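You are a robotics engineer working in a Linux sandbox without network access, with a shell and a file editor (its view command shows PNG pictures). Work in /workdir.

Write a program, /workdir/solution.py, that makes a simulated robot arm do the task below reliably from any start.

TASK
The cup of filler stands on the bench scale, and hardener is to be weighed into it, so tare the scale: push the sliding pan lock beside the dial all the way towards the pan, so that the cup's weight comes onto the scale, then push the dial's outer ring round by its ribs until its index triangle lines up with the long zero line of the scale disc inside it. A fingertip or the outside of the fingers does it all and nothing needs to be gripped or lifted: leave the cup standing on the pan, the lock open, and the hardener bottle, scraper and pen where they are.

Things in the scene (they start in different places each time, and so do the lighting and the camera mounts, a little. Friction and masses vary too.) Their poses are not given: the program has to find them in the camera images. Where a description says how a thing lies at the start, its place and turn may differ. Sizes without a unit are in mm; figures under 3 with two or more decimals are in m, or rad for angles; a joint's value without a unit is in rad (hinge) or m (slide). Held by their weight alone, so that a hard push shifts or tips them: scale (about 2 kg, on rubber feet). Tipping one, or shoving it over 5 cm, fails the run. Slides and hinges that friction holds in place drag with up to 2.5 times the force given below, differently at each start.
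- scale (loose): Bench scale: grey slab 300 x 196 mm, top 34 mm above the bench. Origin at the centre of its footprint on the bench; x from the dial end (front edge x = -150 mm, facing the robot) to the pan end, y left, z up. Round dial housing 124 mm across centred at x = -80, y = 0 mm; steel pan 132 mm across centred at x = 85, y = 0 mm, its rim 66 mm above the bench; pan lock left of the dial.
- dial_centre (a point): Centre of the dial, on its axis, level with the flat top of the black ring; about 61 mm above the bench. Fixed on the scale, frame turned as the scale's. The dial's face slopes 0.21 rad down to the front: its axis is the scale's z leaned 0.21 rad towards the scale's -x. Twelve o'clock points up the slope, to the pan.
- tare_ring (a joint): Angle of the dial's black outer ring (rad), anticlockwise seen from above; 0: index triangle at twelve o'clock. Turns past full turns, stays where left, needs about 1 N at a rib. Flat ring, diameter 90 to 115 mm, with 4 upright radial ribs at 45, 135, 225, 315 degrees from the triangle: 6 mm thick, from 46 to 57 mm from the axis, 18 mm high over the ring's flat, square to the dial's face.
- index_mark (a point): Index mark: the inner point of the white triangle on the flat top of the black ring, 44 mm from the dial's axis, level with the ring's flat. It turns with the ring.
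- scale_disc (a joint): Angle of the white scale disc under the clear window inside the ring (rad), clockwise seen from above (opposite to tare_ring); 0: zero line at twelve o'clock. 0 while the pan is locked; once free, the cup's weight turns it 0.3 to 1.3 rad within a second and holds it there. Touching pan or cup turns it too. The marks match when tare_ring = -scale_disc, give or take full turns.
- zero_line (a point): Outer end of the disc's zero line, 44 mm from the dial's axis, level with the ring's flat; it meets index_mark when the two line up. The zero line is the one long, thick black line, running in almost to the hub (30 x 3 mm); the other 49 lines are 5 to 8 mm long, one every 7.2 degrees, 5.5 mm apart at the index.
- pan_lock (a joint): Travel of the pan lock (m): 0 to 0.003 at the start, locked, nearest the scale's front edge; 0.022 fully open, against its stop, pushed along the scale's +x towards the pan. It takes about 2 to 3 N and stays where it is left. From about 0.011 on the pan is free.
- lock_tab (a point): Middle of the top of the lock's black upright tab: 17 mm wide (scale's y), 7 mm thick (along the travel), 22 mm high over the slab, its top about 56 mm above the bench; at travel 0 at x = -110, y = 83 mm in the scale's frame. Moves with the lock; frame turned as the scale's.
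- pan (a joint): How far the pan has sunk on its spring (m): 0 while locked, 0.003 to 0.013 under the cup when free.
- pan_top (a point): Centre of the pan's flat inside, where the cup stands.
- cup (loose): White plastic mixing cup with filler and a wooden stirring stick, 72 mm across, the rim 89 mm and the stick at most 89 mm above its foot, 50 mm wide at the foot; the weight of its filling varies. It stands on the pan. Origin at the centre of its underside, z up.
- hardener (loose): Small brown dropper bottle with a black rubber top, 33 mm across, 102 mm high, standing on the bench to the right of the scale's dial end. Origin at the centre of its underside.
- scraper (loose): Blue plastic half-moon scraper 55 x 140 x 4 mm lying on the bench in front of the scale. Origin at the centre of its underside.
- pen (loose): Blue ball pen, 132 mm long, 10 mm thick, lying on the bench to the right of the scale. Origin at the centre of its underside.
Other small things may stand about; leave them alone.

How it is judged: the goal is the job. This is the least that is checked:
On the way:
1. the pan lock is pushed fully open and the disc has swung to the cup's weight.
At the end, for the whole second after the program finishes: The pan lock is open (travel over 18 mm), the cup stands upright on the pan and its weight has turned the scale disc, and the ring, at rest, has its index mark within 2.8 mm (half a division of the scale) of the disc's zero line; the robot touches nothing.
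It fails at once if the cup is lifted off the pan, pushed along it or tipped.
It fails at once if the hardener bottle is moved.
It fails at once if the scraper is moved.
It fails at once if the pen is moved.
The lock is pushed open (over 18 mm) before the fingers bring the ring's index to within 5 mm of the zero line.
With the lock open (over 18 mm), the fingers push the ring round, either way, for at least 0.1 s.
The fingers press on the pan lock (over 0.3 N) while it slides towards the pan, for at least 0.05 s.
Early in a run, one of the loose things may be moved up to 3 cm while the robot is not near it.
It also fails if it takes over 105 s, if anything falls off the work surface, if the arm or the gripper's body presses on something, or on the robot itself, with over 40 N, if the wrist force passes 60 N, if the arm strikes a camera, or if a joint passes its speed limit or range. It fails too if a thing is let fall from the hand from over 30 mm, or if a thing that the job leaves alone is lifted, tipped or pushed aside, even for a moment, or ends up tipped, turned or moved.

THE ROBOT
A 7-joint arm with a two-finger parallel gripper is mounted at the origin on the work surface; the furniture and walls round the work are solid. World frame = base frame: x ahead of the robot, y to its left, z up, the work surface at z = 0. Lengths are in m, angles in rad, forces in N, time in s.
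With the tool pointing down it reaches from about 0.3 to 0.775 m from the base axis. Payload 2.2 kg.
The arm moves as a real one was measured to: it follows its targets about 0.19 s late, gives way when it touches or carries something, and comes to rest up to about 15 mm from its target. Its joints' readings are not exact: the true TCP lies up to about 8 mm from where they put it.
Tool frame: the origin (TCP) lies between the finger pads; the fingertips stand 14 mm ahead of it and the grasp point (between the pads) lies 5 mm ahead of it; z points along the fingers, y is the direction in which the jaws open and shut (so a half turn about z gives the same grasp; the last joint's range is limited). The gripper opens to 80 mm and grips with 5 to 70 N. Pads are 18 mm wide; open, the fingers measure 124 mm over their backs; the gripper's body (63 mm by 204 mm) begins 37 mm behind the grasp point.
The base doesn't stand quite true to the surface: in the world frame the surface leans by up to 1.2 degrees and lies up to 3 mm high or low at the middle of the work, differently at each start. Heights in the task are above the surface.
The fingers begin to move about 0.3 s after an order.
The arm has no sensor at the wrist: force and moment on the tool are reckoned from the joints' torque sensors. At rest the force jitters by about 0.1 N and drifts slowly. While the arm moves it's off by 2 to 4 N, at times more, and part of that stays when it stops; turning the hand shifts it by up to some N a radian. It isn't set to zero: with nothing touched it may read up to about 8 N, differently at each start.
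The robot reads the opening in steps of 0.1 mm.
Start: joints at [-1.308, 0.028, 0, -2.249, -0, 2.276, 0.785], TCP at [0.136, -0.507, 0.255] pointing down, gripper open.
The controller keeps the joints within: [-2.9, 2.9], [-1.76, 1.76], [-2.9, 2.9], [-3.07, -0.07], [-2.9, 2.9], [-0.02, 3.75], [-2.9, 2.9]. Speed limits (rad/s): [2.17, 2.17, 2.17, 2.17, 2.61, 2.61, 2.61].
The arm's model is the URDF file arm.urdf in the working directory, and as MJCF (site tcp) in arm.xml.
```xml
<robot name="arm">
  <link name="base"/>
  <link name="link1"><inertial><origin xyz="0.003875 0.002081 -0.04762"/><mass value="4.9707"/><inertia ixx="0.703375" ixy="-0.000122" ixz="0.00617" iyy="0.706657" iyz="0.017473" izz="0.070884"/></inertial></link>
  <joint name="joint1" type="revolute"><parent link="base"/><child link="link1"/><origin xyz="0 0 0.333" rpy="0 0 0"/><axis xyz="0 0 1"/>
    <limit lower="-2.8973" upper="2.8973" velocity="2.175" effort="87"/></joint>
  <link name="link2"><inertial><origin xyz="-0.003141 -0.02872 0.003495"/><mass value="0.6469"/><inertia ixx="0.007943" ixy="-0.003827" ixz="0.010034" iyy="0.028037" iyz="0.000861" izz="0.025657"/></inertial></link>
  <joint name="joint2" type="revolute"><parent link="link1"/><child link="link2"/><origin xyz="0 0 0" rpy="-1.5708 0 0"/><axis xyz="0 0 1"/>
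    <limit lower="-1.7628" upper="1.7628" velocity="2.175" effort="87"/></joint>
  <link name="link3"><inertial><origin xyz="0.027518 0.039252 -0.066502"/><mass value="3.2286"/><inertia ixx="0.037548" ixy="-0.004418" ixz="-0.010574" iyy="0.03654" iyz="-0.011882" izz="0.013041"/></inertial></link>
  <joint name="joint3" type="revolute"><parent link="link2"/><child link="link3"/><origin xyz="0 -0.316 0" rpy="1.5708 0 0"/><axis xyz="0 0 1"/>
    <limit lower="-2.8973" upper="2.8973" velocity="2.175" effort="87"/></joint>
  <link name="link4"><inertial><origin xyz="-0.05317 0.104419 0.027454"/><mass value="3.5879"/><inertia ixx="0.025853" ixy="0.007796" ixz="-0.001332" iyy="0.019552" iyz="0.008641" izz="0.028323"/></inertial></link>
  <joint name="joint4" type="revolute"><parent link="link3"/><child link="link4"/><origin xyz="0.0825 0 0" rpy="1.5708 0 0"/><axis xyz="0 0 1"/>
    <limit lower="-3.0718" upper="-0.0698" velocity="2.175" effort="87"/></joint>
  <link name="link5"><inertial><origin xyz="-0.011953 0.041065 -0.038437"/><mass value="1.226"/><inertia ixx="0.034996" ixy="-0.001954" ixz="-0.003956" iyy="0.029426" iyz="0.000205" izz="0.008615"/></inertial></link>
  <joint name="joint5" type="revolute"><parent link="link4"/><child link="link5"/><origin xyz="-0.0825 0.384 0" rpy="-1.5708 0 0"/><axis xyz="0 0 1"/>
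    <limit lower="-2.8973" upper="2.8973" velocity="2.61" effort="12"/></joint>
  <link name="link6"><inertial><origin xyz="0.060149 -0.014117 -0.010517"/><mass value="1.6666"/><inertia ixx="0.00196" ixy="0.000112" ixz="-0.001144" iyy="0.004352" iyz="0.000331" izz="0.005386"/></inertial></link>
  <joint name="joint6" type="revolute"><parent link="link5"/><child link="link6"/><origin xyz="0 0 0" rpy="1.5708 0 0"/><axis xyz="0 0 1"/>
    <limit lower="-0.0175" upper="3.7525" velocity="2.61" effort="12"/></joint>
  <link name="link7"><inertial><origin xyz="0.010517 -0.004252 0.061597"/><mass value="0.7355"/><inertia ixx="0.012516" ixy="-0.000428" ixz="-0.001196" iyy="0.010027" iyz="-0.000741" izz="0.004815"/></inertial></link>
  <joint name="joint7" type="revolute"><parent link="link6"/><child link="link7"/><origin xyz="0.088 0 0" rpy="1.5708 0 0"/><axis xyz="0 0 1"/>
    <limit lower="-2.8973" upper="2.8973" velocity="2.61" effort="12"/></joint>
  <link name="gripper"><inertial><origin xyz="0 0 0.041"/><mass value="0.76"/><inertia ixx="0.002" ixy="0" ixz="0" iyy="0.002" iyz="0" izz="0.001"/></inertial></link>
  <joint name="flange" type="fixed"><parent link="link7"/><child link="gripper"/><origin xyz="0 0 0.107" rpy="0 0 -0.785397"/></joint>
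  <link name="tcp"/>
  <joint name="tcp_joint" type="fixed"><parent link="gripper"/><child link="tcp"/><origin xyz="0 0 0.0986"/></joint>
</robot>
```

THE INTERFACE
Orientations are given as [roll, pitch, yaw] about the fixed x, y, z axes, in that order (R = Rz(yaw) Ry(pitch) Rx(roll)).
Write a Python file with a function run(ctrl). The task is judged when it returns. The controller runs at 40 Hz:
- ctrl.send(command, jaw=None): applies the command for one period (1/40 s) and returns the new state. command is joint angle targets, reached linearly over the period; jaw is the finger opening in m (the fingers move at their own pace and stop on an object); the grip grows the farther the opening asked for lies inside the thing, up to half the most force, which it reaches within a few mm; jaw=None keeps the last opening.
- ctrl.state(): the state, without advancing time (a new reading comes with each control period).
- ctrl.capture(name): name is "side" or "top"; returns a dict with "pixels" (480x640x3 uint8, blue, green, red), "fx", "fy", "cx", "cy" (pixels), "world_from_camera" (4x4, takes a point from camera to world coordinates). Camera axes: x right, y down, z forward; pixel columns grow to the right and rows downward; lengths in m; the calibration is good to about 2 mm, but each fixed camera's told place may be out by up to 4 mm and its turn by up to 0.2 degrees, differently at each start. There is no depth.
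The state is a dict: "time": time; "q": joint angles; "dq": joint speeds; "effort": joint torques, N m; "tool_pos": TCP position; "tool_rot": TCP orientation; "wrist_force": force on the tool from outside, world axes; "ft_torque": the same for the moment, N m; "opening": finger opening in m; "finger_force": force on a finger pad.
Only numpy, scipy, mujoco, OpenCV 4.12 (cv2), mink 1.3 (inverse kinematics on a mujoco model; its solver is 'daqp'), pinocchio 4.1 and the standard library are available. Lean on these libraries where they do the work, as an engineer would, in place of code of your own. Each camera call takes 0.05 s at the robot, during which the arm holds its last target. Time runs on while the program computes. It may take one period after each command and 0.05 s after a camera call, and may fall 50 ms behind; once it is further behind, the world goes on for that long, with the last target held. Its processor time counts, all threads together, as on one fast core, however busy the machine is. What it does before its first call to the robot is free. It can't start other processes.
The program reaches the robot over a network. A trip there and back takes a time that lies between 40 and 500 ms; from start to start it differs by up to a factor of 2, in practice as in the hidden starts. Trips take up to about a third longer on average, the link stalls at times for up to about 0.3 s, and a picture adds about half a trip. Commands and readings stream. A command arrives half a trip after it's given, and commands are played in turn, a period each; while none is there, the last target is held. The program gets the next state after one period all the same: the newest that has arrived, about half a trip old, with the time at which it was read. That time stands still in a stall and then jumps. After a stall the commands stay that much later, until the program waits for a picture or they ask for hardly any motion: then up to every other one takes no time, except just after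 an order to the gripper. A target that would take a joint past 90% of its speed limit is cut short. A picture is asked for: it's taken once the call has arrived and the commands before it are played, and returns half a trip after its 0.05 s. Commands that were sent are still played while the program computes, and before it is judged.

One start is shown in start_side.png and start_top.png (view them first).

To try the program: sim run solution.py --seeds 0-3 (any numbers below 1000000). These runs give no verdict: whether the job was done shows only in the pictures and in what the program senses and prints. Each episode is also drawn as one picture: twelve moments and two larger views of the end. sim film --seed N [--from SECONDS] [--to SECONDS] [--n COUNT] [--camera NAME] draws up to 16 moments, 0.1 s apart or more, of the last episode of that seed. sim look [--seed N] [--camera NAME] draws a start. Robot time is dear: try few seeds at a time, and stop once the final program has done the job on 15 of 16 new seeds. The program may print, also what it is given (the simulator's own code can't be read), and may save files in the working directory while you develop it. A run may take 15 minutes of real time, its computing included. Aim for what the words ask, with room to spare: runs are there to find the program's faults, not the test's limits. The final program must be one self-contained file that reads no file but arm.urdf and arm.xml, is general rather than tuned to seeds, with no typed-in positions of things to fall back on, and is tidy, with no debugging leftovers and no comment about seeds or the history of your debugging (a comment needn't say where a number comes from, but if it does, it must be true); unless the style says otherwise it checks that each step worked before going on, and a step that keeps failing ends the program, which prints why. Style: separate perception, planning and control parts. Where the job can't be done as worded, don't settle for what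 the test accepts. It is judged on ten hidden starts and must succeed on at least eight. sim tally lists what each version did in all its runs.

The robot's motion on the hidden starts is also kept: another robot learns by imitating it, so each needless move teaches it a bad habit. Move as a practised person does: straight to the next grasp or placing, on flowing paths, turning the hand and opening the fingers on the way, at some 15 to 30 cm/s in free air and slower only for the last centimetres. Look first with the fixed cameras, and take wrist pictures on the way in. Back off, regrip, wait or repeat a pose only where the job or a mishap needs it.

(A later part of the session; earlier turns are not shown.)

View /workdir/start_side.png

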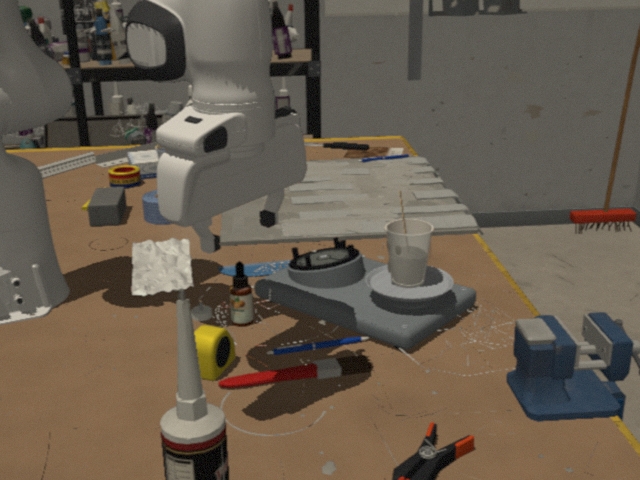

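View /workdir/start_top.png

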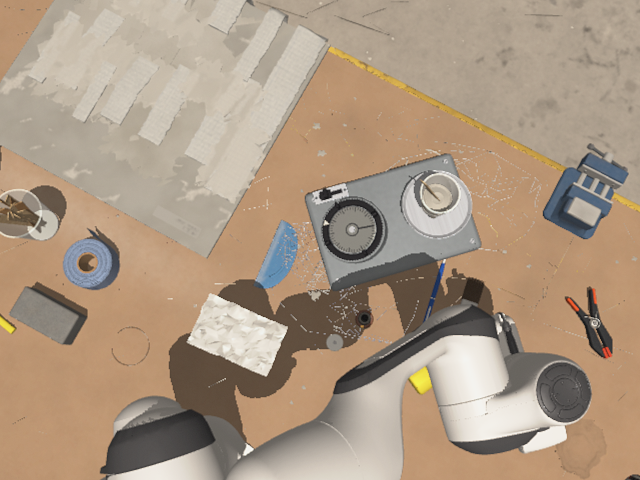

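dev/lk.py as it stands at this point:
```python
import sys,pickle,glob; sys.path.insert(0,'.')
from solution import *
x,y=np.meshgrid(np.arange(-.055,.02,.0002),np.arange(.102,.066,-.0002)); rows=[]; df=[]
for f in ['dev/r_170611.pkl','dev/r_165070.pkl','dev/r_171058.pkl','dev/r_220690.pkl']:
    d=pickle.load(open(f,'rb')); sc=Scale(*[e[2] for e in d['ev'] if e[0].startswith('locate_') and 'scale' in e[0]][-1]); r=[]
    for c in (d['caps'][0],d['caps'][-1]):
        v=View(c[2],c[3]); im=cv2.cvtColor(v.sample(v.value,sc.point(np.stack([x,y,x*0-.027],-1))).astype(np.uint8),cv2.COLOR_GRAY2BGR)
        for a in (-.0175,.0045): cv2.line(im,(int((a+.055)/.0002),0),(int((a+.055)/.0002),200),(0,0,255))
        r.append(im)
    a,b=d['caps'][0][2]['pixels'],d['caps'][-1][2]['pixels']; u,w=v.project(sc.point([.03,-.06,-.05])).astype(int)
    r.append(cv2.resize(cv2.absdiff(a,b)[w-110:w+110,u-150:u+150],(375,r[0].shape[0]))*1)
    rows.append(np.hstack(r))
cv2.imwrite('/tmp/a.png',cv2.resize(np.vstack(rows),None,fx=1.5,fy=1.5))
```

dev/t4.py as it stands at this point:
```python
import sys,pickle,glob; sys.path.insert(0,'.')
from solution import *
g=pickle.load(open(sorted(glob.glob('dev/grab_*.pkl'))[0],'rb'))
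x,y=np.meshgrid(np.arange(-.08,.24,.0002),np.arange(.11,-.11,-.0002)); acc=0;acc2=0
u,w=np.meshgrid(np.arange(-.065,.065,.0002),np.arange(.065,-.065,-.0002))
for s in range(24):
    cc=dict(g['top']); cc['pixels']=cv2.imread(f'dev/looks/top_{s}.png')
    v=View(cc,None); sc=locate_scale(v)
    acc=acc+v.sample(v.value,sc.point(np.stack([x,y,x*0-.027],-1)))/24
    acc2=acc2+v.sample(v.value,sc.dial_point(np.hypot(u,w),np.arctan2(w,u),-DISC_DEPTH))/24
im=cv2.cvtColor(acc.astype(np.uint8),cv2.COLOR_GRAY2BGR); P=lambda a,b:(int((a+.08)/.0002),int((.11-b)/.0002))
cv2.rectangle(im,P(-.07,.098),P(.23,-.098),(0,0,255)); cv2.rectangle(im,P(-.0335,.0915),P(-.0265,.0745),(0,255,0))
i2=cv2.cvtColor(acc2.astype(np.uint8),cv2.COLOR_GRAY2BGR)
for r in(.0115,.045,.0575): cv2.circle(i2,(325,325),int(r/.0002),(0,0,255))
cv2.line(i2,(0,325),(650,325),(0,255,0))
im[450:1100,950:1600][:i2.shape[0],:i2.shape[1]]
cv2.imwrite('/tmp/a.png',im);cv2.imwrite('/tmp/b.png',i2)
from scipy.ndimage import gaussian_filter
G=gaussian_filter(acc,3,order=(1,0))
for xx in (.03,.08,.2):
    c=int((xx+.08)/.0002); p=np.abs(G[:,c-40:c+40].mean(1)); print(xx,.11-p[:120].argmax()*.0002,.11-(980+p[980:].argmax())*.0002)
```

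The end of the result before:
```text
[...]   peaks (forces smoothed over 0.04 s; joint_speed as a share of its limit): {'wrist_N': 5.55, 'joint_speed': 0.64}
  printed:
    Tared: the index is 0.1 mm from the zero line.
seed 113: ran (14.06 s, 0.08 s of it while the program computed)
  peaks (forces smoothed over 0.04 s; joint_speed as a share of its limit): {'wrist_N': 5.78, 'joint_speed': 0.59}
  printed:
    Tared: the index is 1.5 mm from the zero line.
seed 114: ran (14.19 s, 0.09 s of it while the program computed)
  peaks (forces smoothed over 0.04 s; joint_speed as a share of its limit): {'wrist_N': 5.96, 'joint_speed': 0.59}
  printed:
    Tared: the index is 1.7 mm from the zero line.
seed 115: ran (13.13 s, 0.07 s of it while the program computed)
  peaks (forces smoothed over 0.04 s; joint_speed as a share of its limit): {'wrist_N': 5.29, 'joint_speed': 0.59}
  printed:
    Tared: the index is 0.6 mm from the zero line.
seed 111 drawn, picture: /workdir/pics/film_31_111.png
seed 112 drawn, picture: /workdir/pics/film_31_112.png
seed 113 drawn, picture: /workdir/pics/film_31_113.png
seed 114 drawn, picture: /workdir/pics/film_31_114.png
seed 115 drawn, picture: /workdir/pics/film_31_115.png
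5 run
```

```bash
cd /workdir; python3 - <<'E'
import cv2,glob,numpy as np
ims=[];wide=[]
k=np.arange(-32,33); r=np.hypot(*np.meshgrid(k,k)); t=((r<22.8)|(r>29.3)).astype(np.float32)
for s in range(100,116):
    a=cv2.imread(glob.glob(f'pics/film_*_{s}.png')[0])[675:,:600]
    g=np.log(a.max(2).astype(np.float32)+10)[120:300,220:420]
    x,y=cv2.minMaxLoc(cv2.matchTemplate(g,t,cv2.TM_CCOEFF_NORMED))[3]; x+=252;y+=152
    im=cv2.resize(a[y-52:y+40,x-46:x+46],None,fx=5,fy=5,interpolation=cv2.INTER_CUBIC); cv2.putText(im,str(s),(5,25),0,.8,(0,0,255),2); ims.append(im)
    wide.append(cv2.resize(a[y-100:y+120,x-90:x+150],None,fx=2,fy=2))
cv2.imwrite('/tmp/a.png',np.vstack([np.hstack(ims[i:i+4]) for i in range(0,16,4)]))
cv2.imwrite('/tmp/b.png',np.vstack([np.hstack(wide[i:i+4]) for i in range(0,16,4)]))
E
sim tally solution.py; rm -rf __pycache__
```

View /tmp/a.png

View /tmp/b.png

```text
version 1, dev/grab.py: 2 runs, on seeds 0-1; peak wrist force 0 N, highest fall 0 mm, largest shift of a thing to be left alone 0 mm
version 2, dev/exp1.py: 2 runs, on seeds 0-1; peak wrist force 1 N, highest fall 0 mm, largest shift of a thing to be left alone 0 mm
version 3, dev/logged.py: 2 runs, on seeds 0-1; peak wrist force 10 N, highest fall 0 mm, largest shift of a thing to be left alone 14 mm
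version 4, dev/logged.py: 2 runs, on seeds 0-1; peak wrist force 9 N, highest fall 0 mm, largest shift of a thing to be left alone 5 mm
version 5, dev/logged.py: 5 runs, on seeds 2,9,11,20,23; peak wrist force 6 N, highest fall 0 mm, largest shift of a thing to be left alone 8 mm
version 6, dev/fault.py: 2 runs, on seeds 3-4; peak wrist force 4 N, highest fall 0 mm, largest shift of a thing to be left alone 8 mm
version 7, solution.py as it stands: 16 runs, on seeds 100-115; peak wrist force 7 N, highest fall 0 mm, largest shift of a thing to be left alone 9 mm
```

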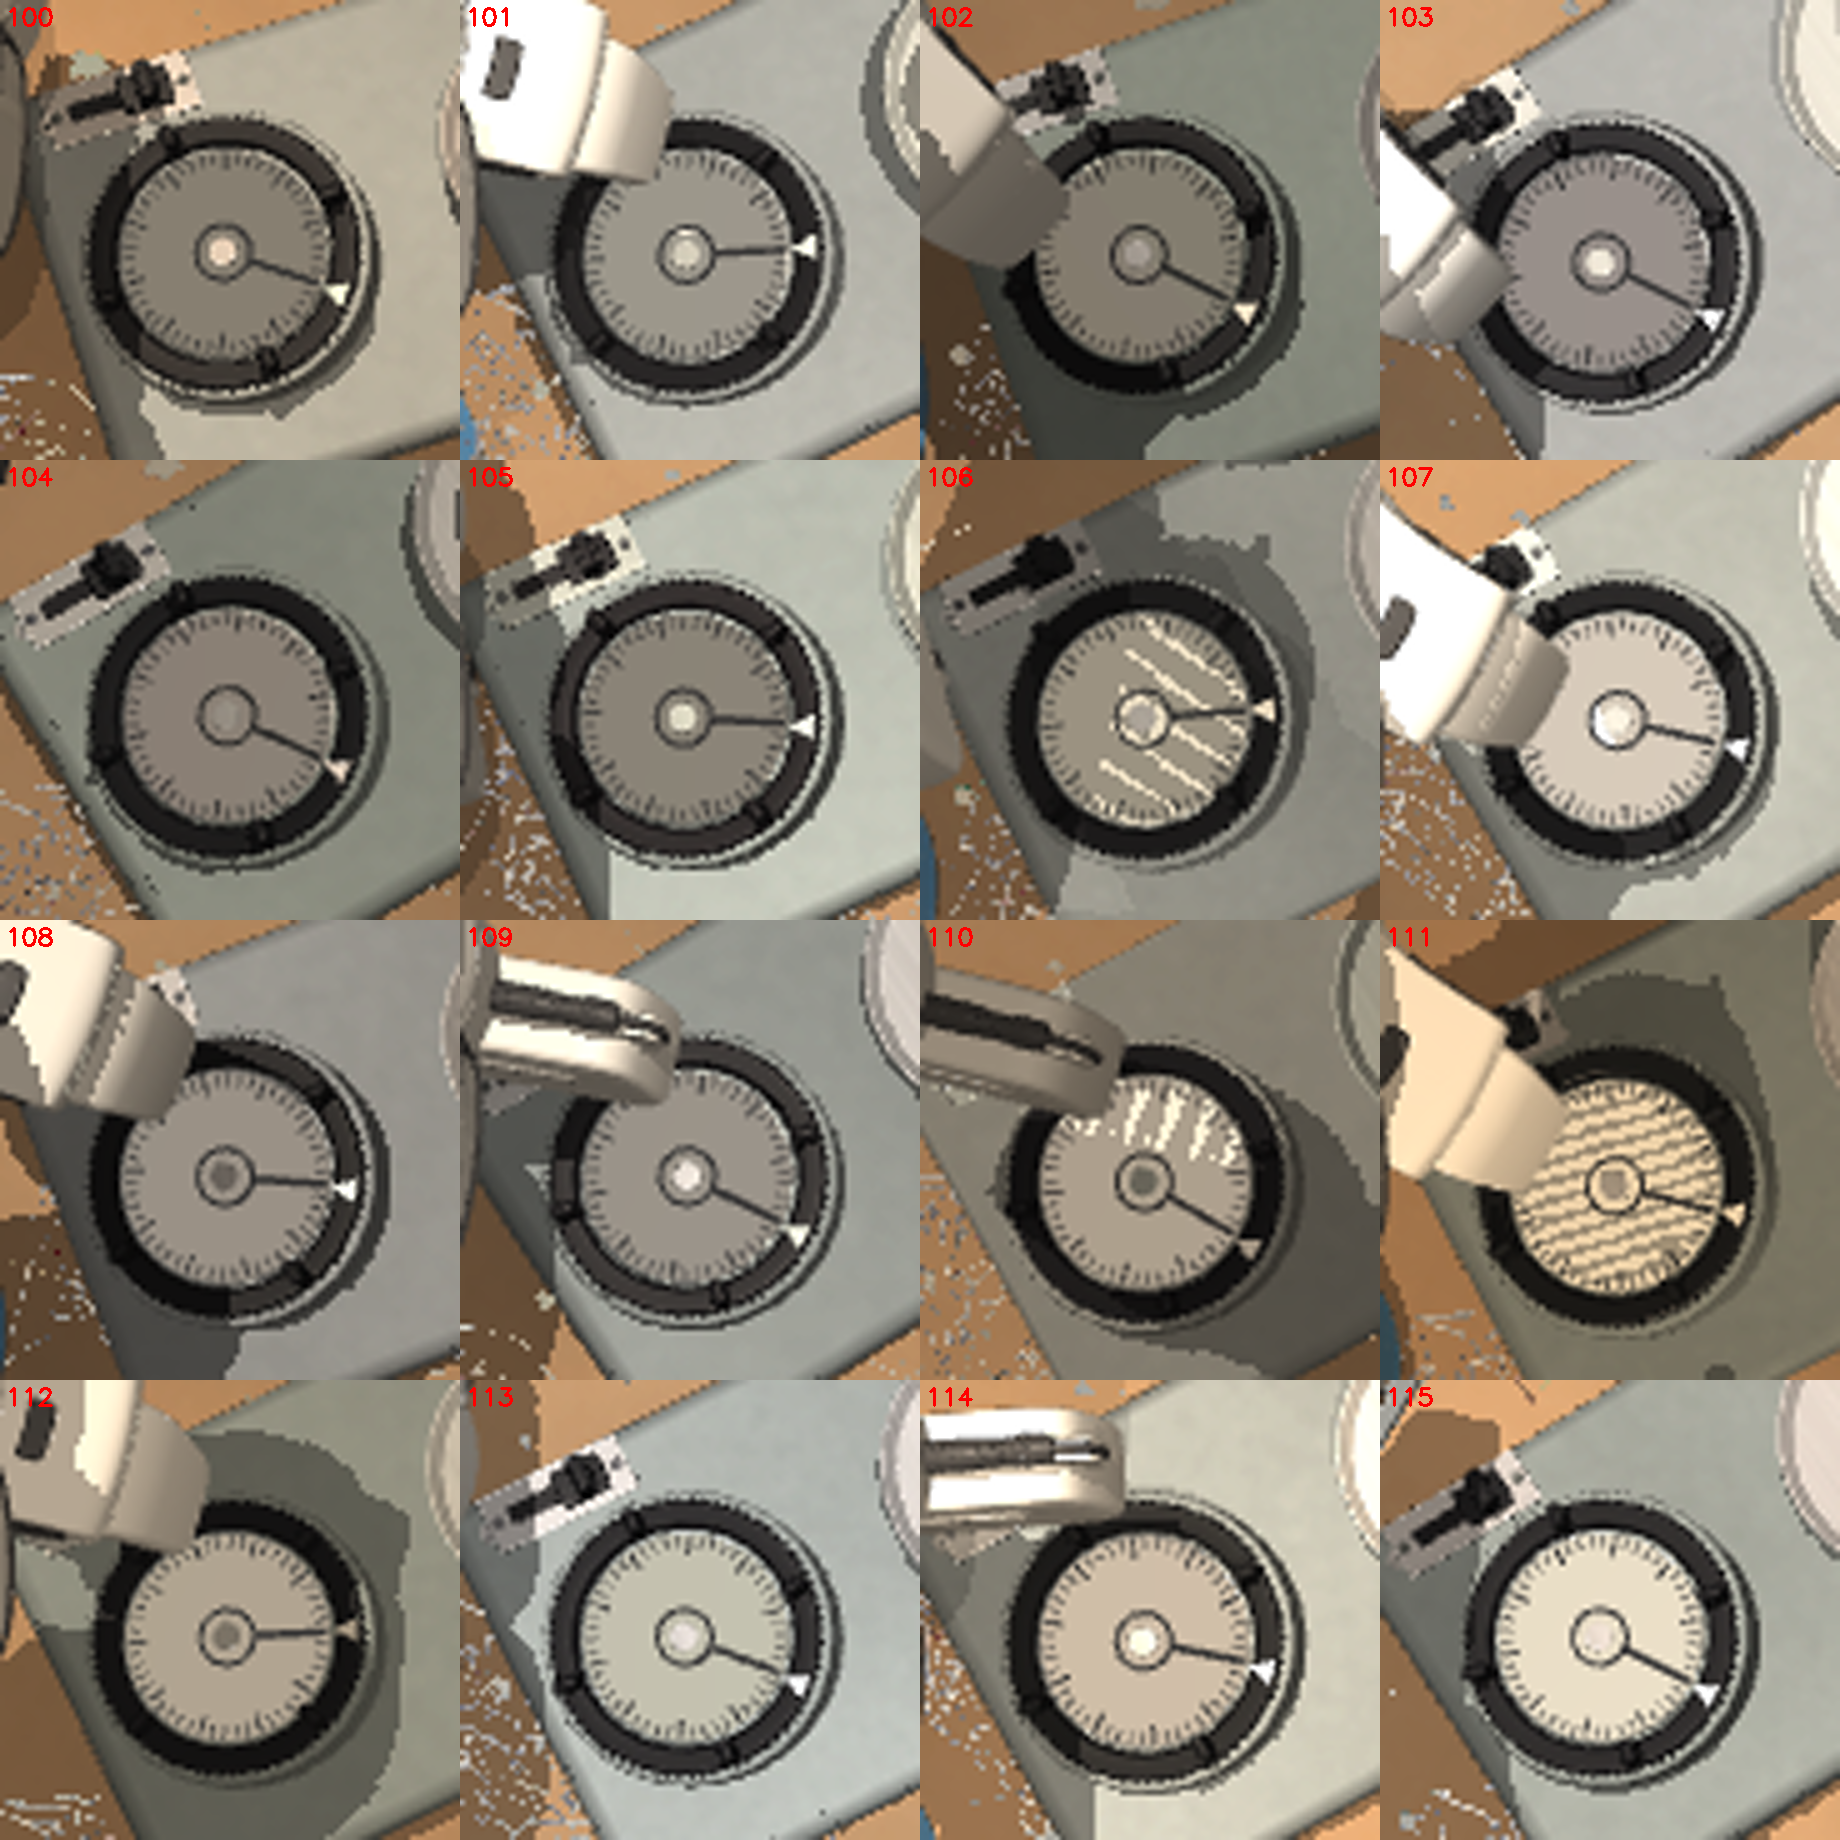

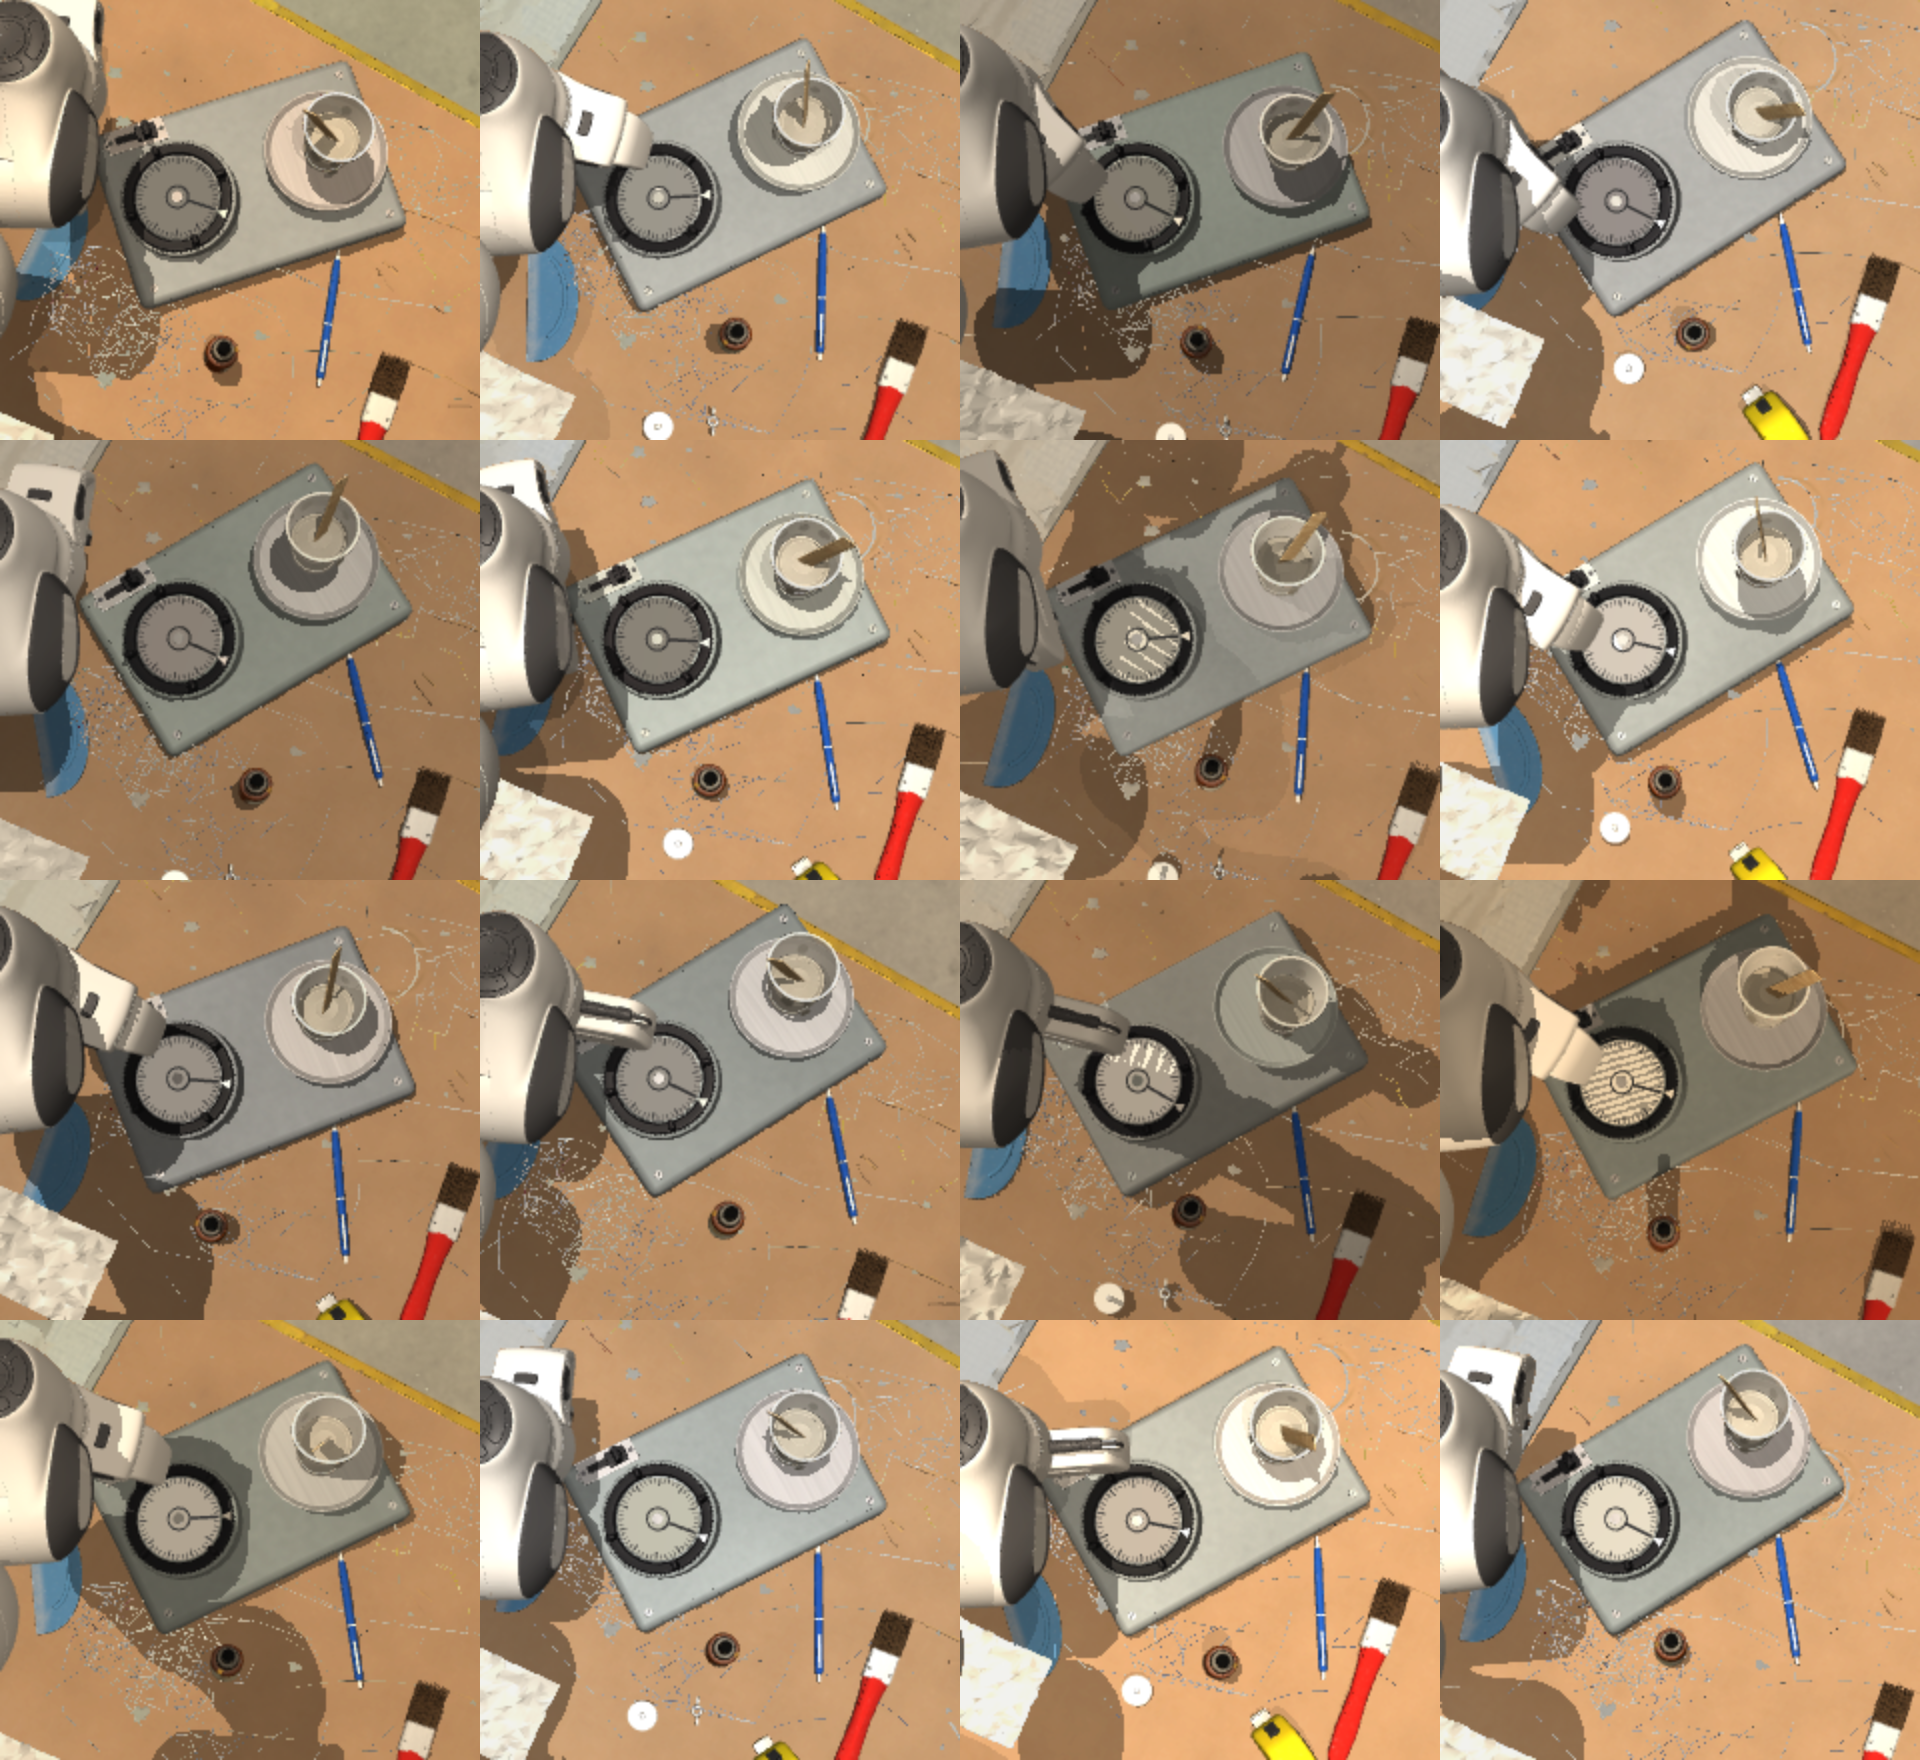

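```bash
cd /workdir; python3 - <<'E'
import cv2,glob,numpy as np
ims=[]
for s in range(100,116):
    a=cv2.imread(glob.glob(f'pics/film_*_{s}.png')[0]); f,l=a[:225,:300],a[450:675,900:1200]
    d=cv2.absdiff(f,l).max(2); o=l.copy(); o[d>25]=(0,0,255)
    ims.append(cv2.resize(o[80:190,85:245],None,fx=3,fy=3,interpolation=cv2.INTER_NEAREST))
cv2.imwrite('/tmp/a.png',np.vstack([np.hstack(ims[i:i+4]) for i in range(0,16,4)]))
E
```

View /tmp/a.png

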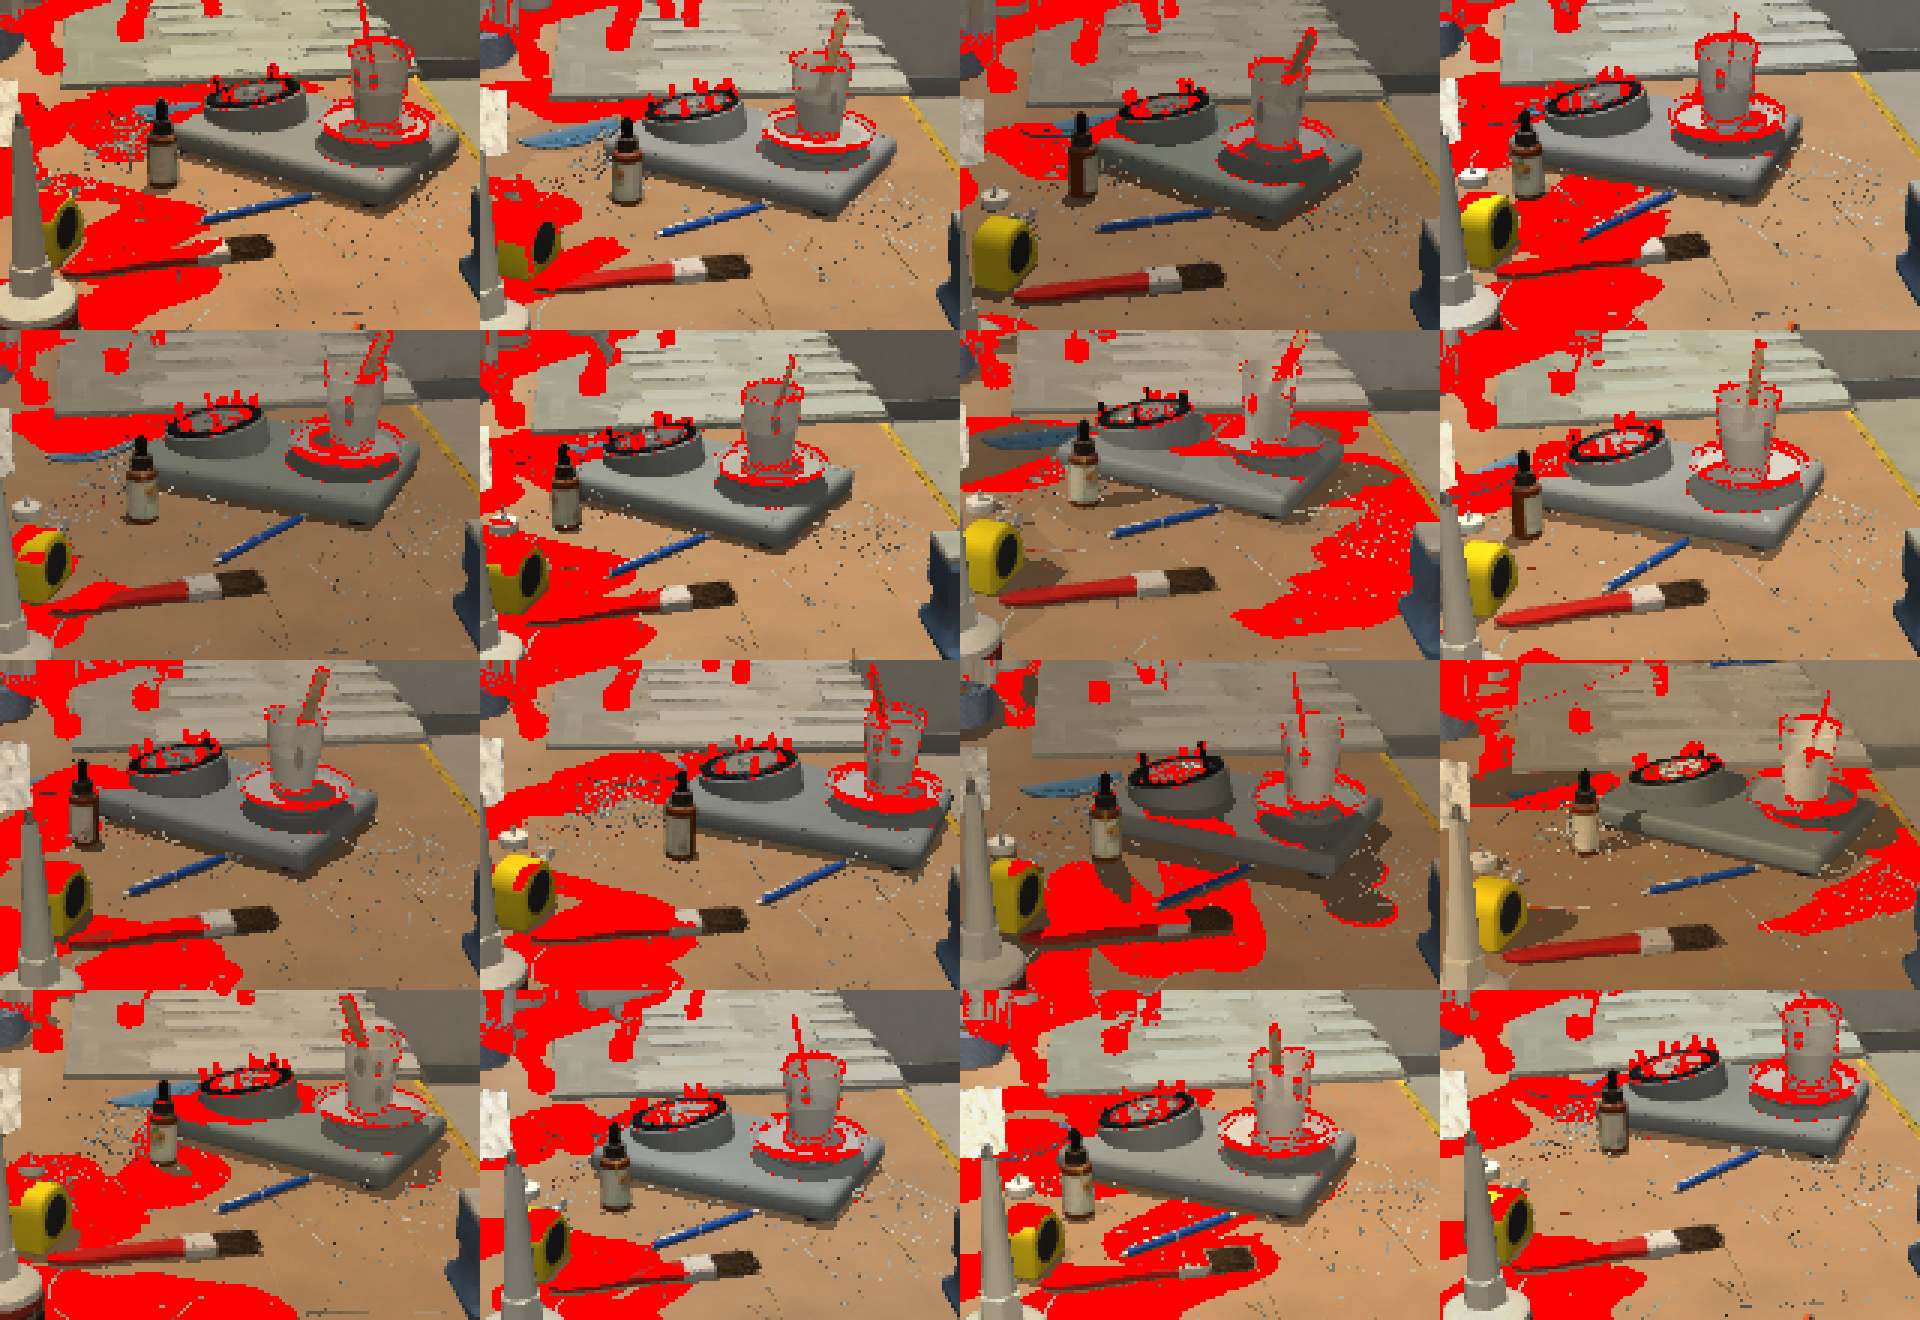

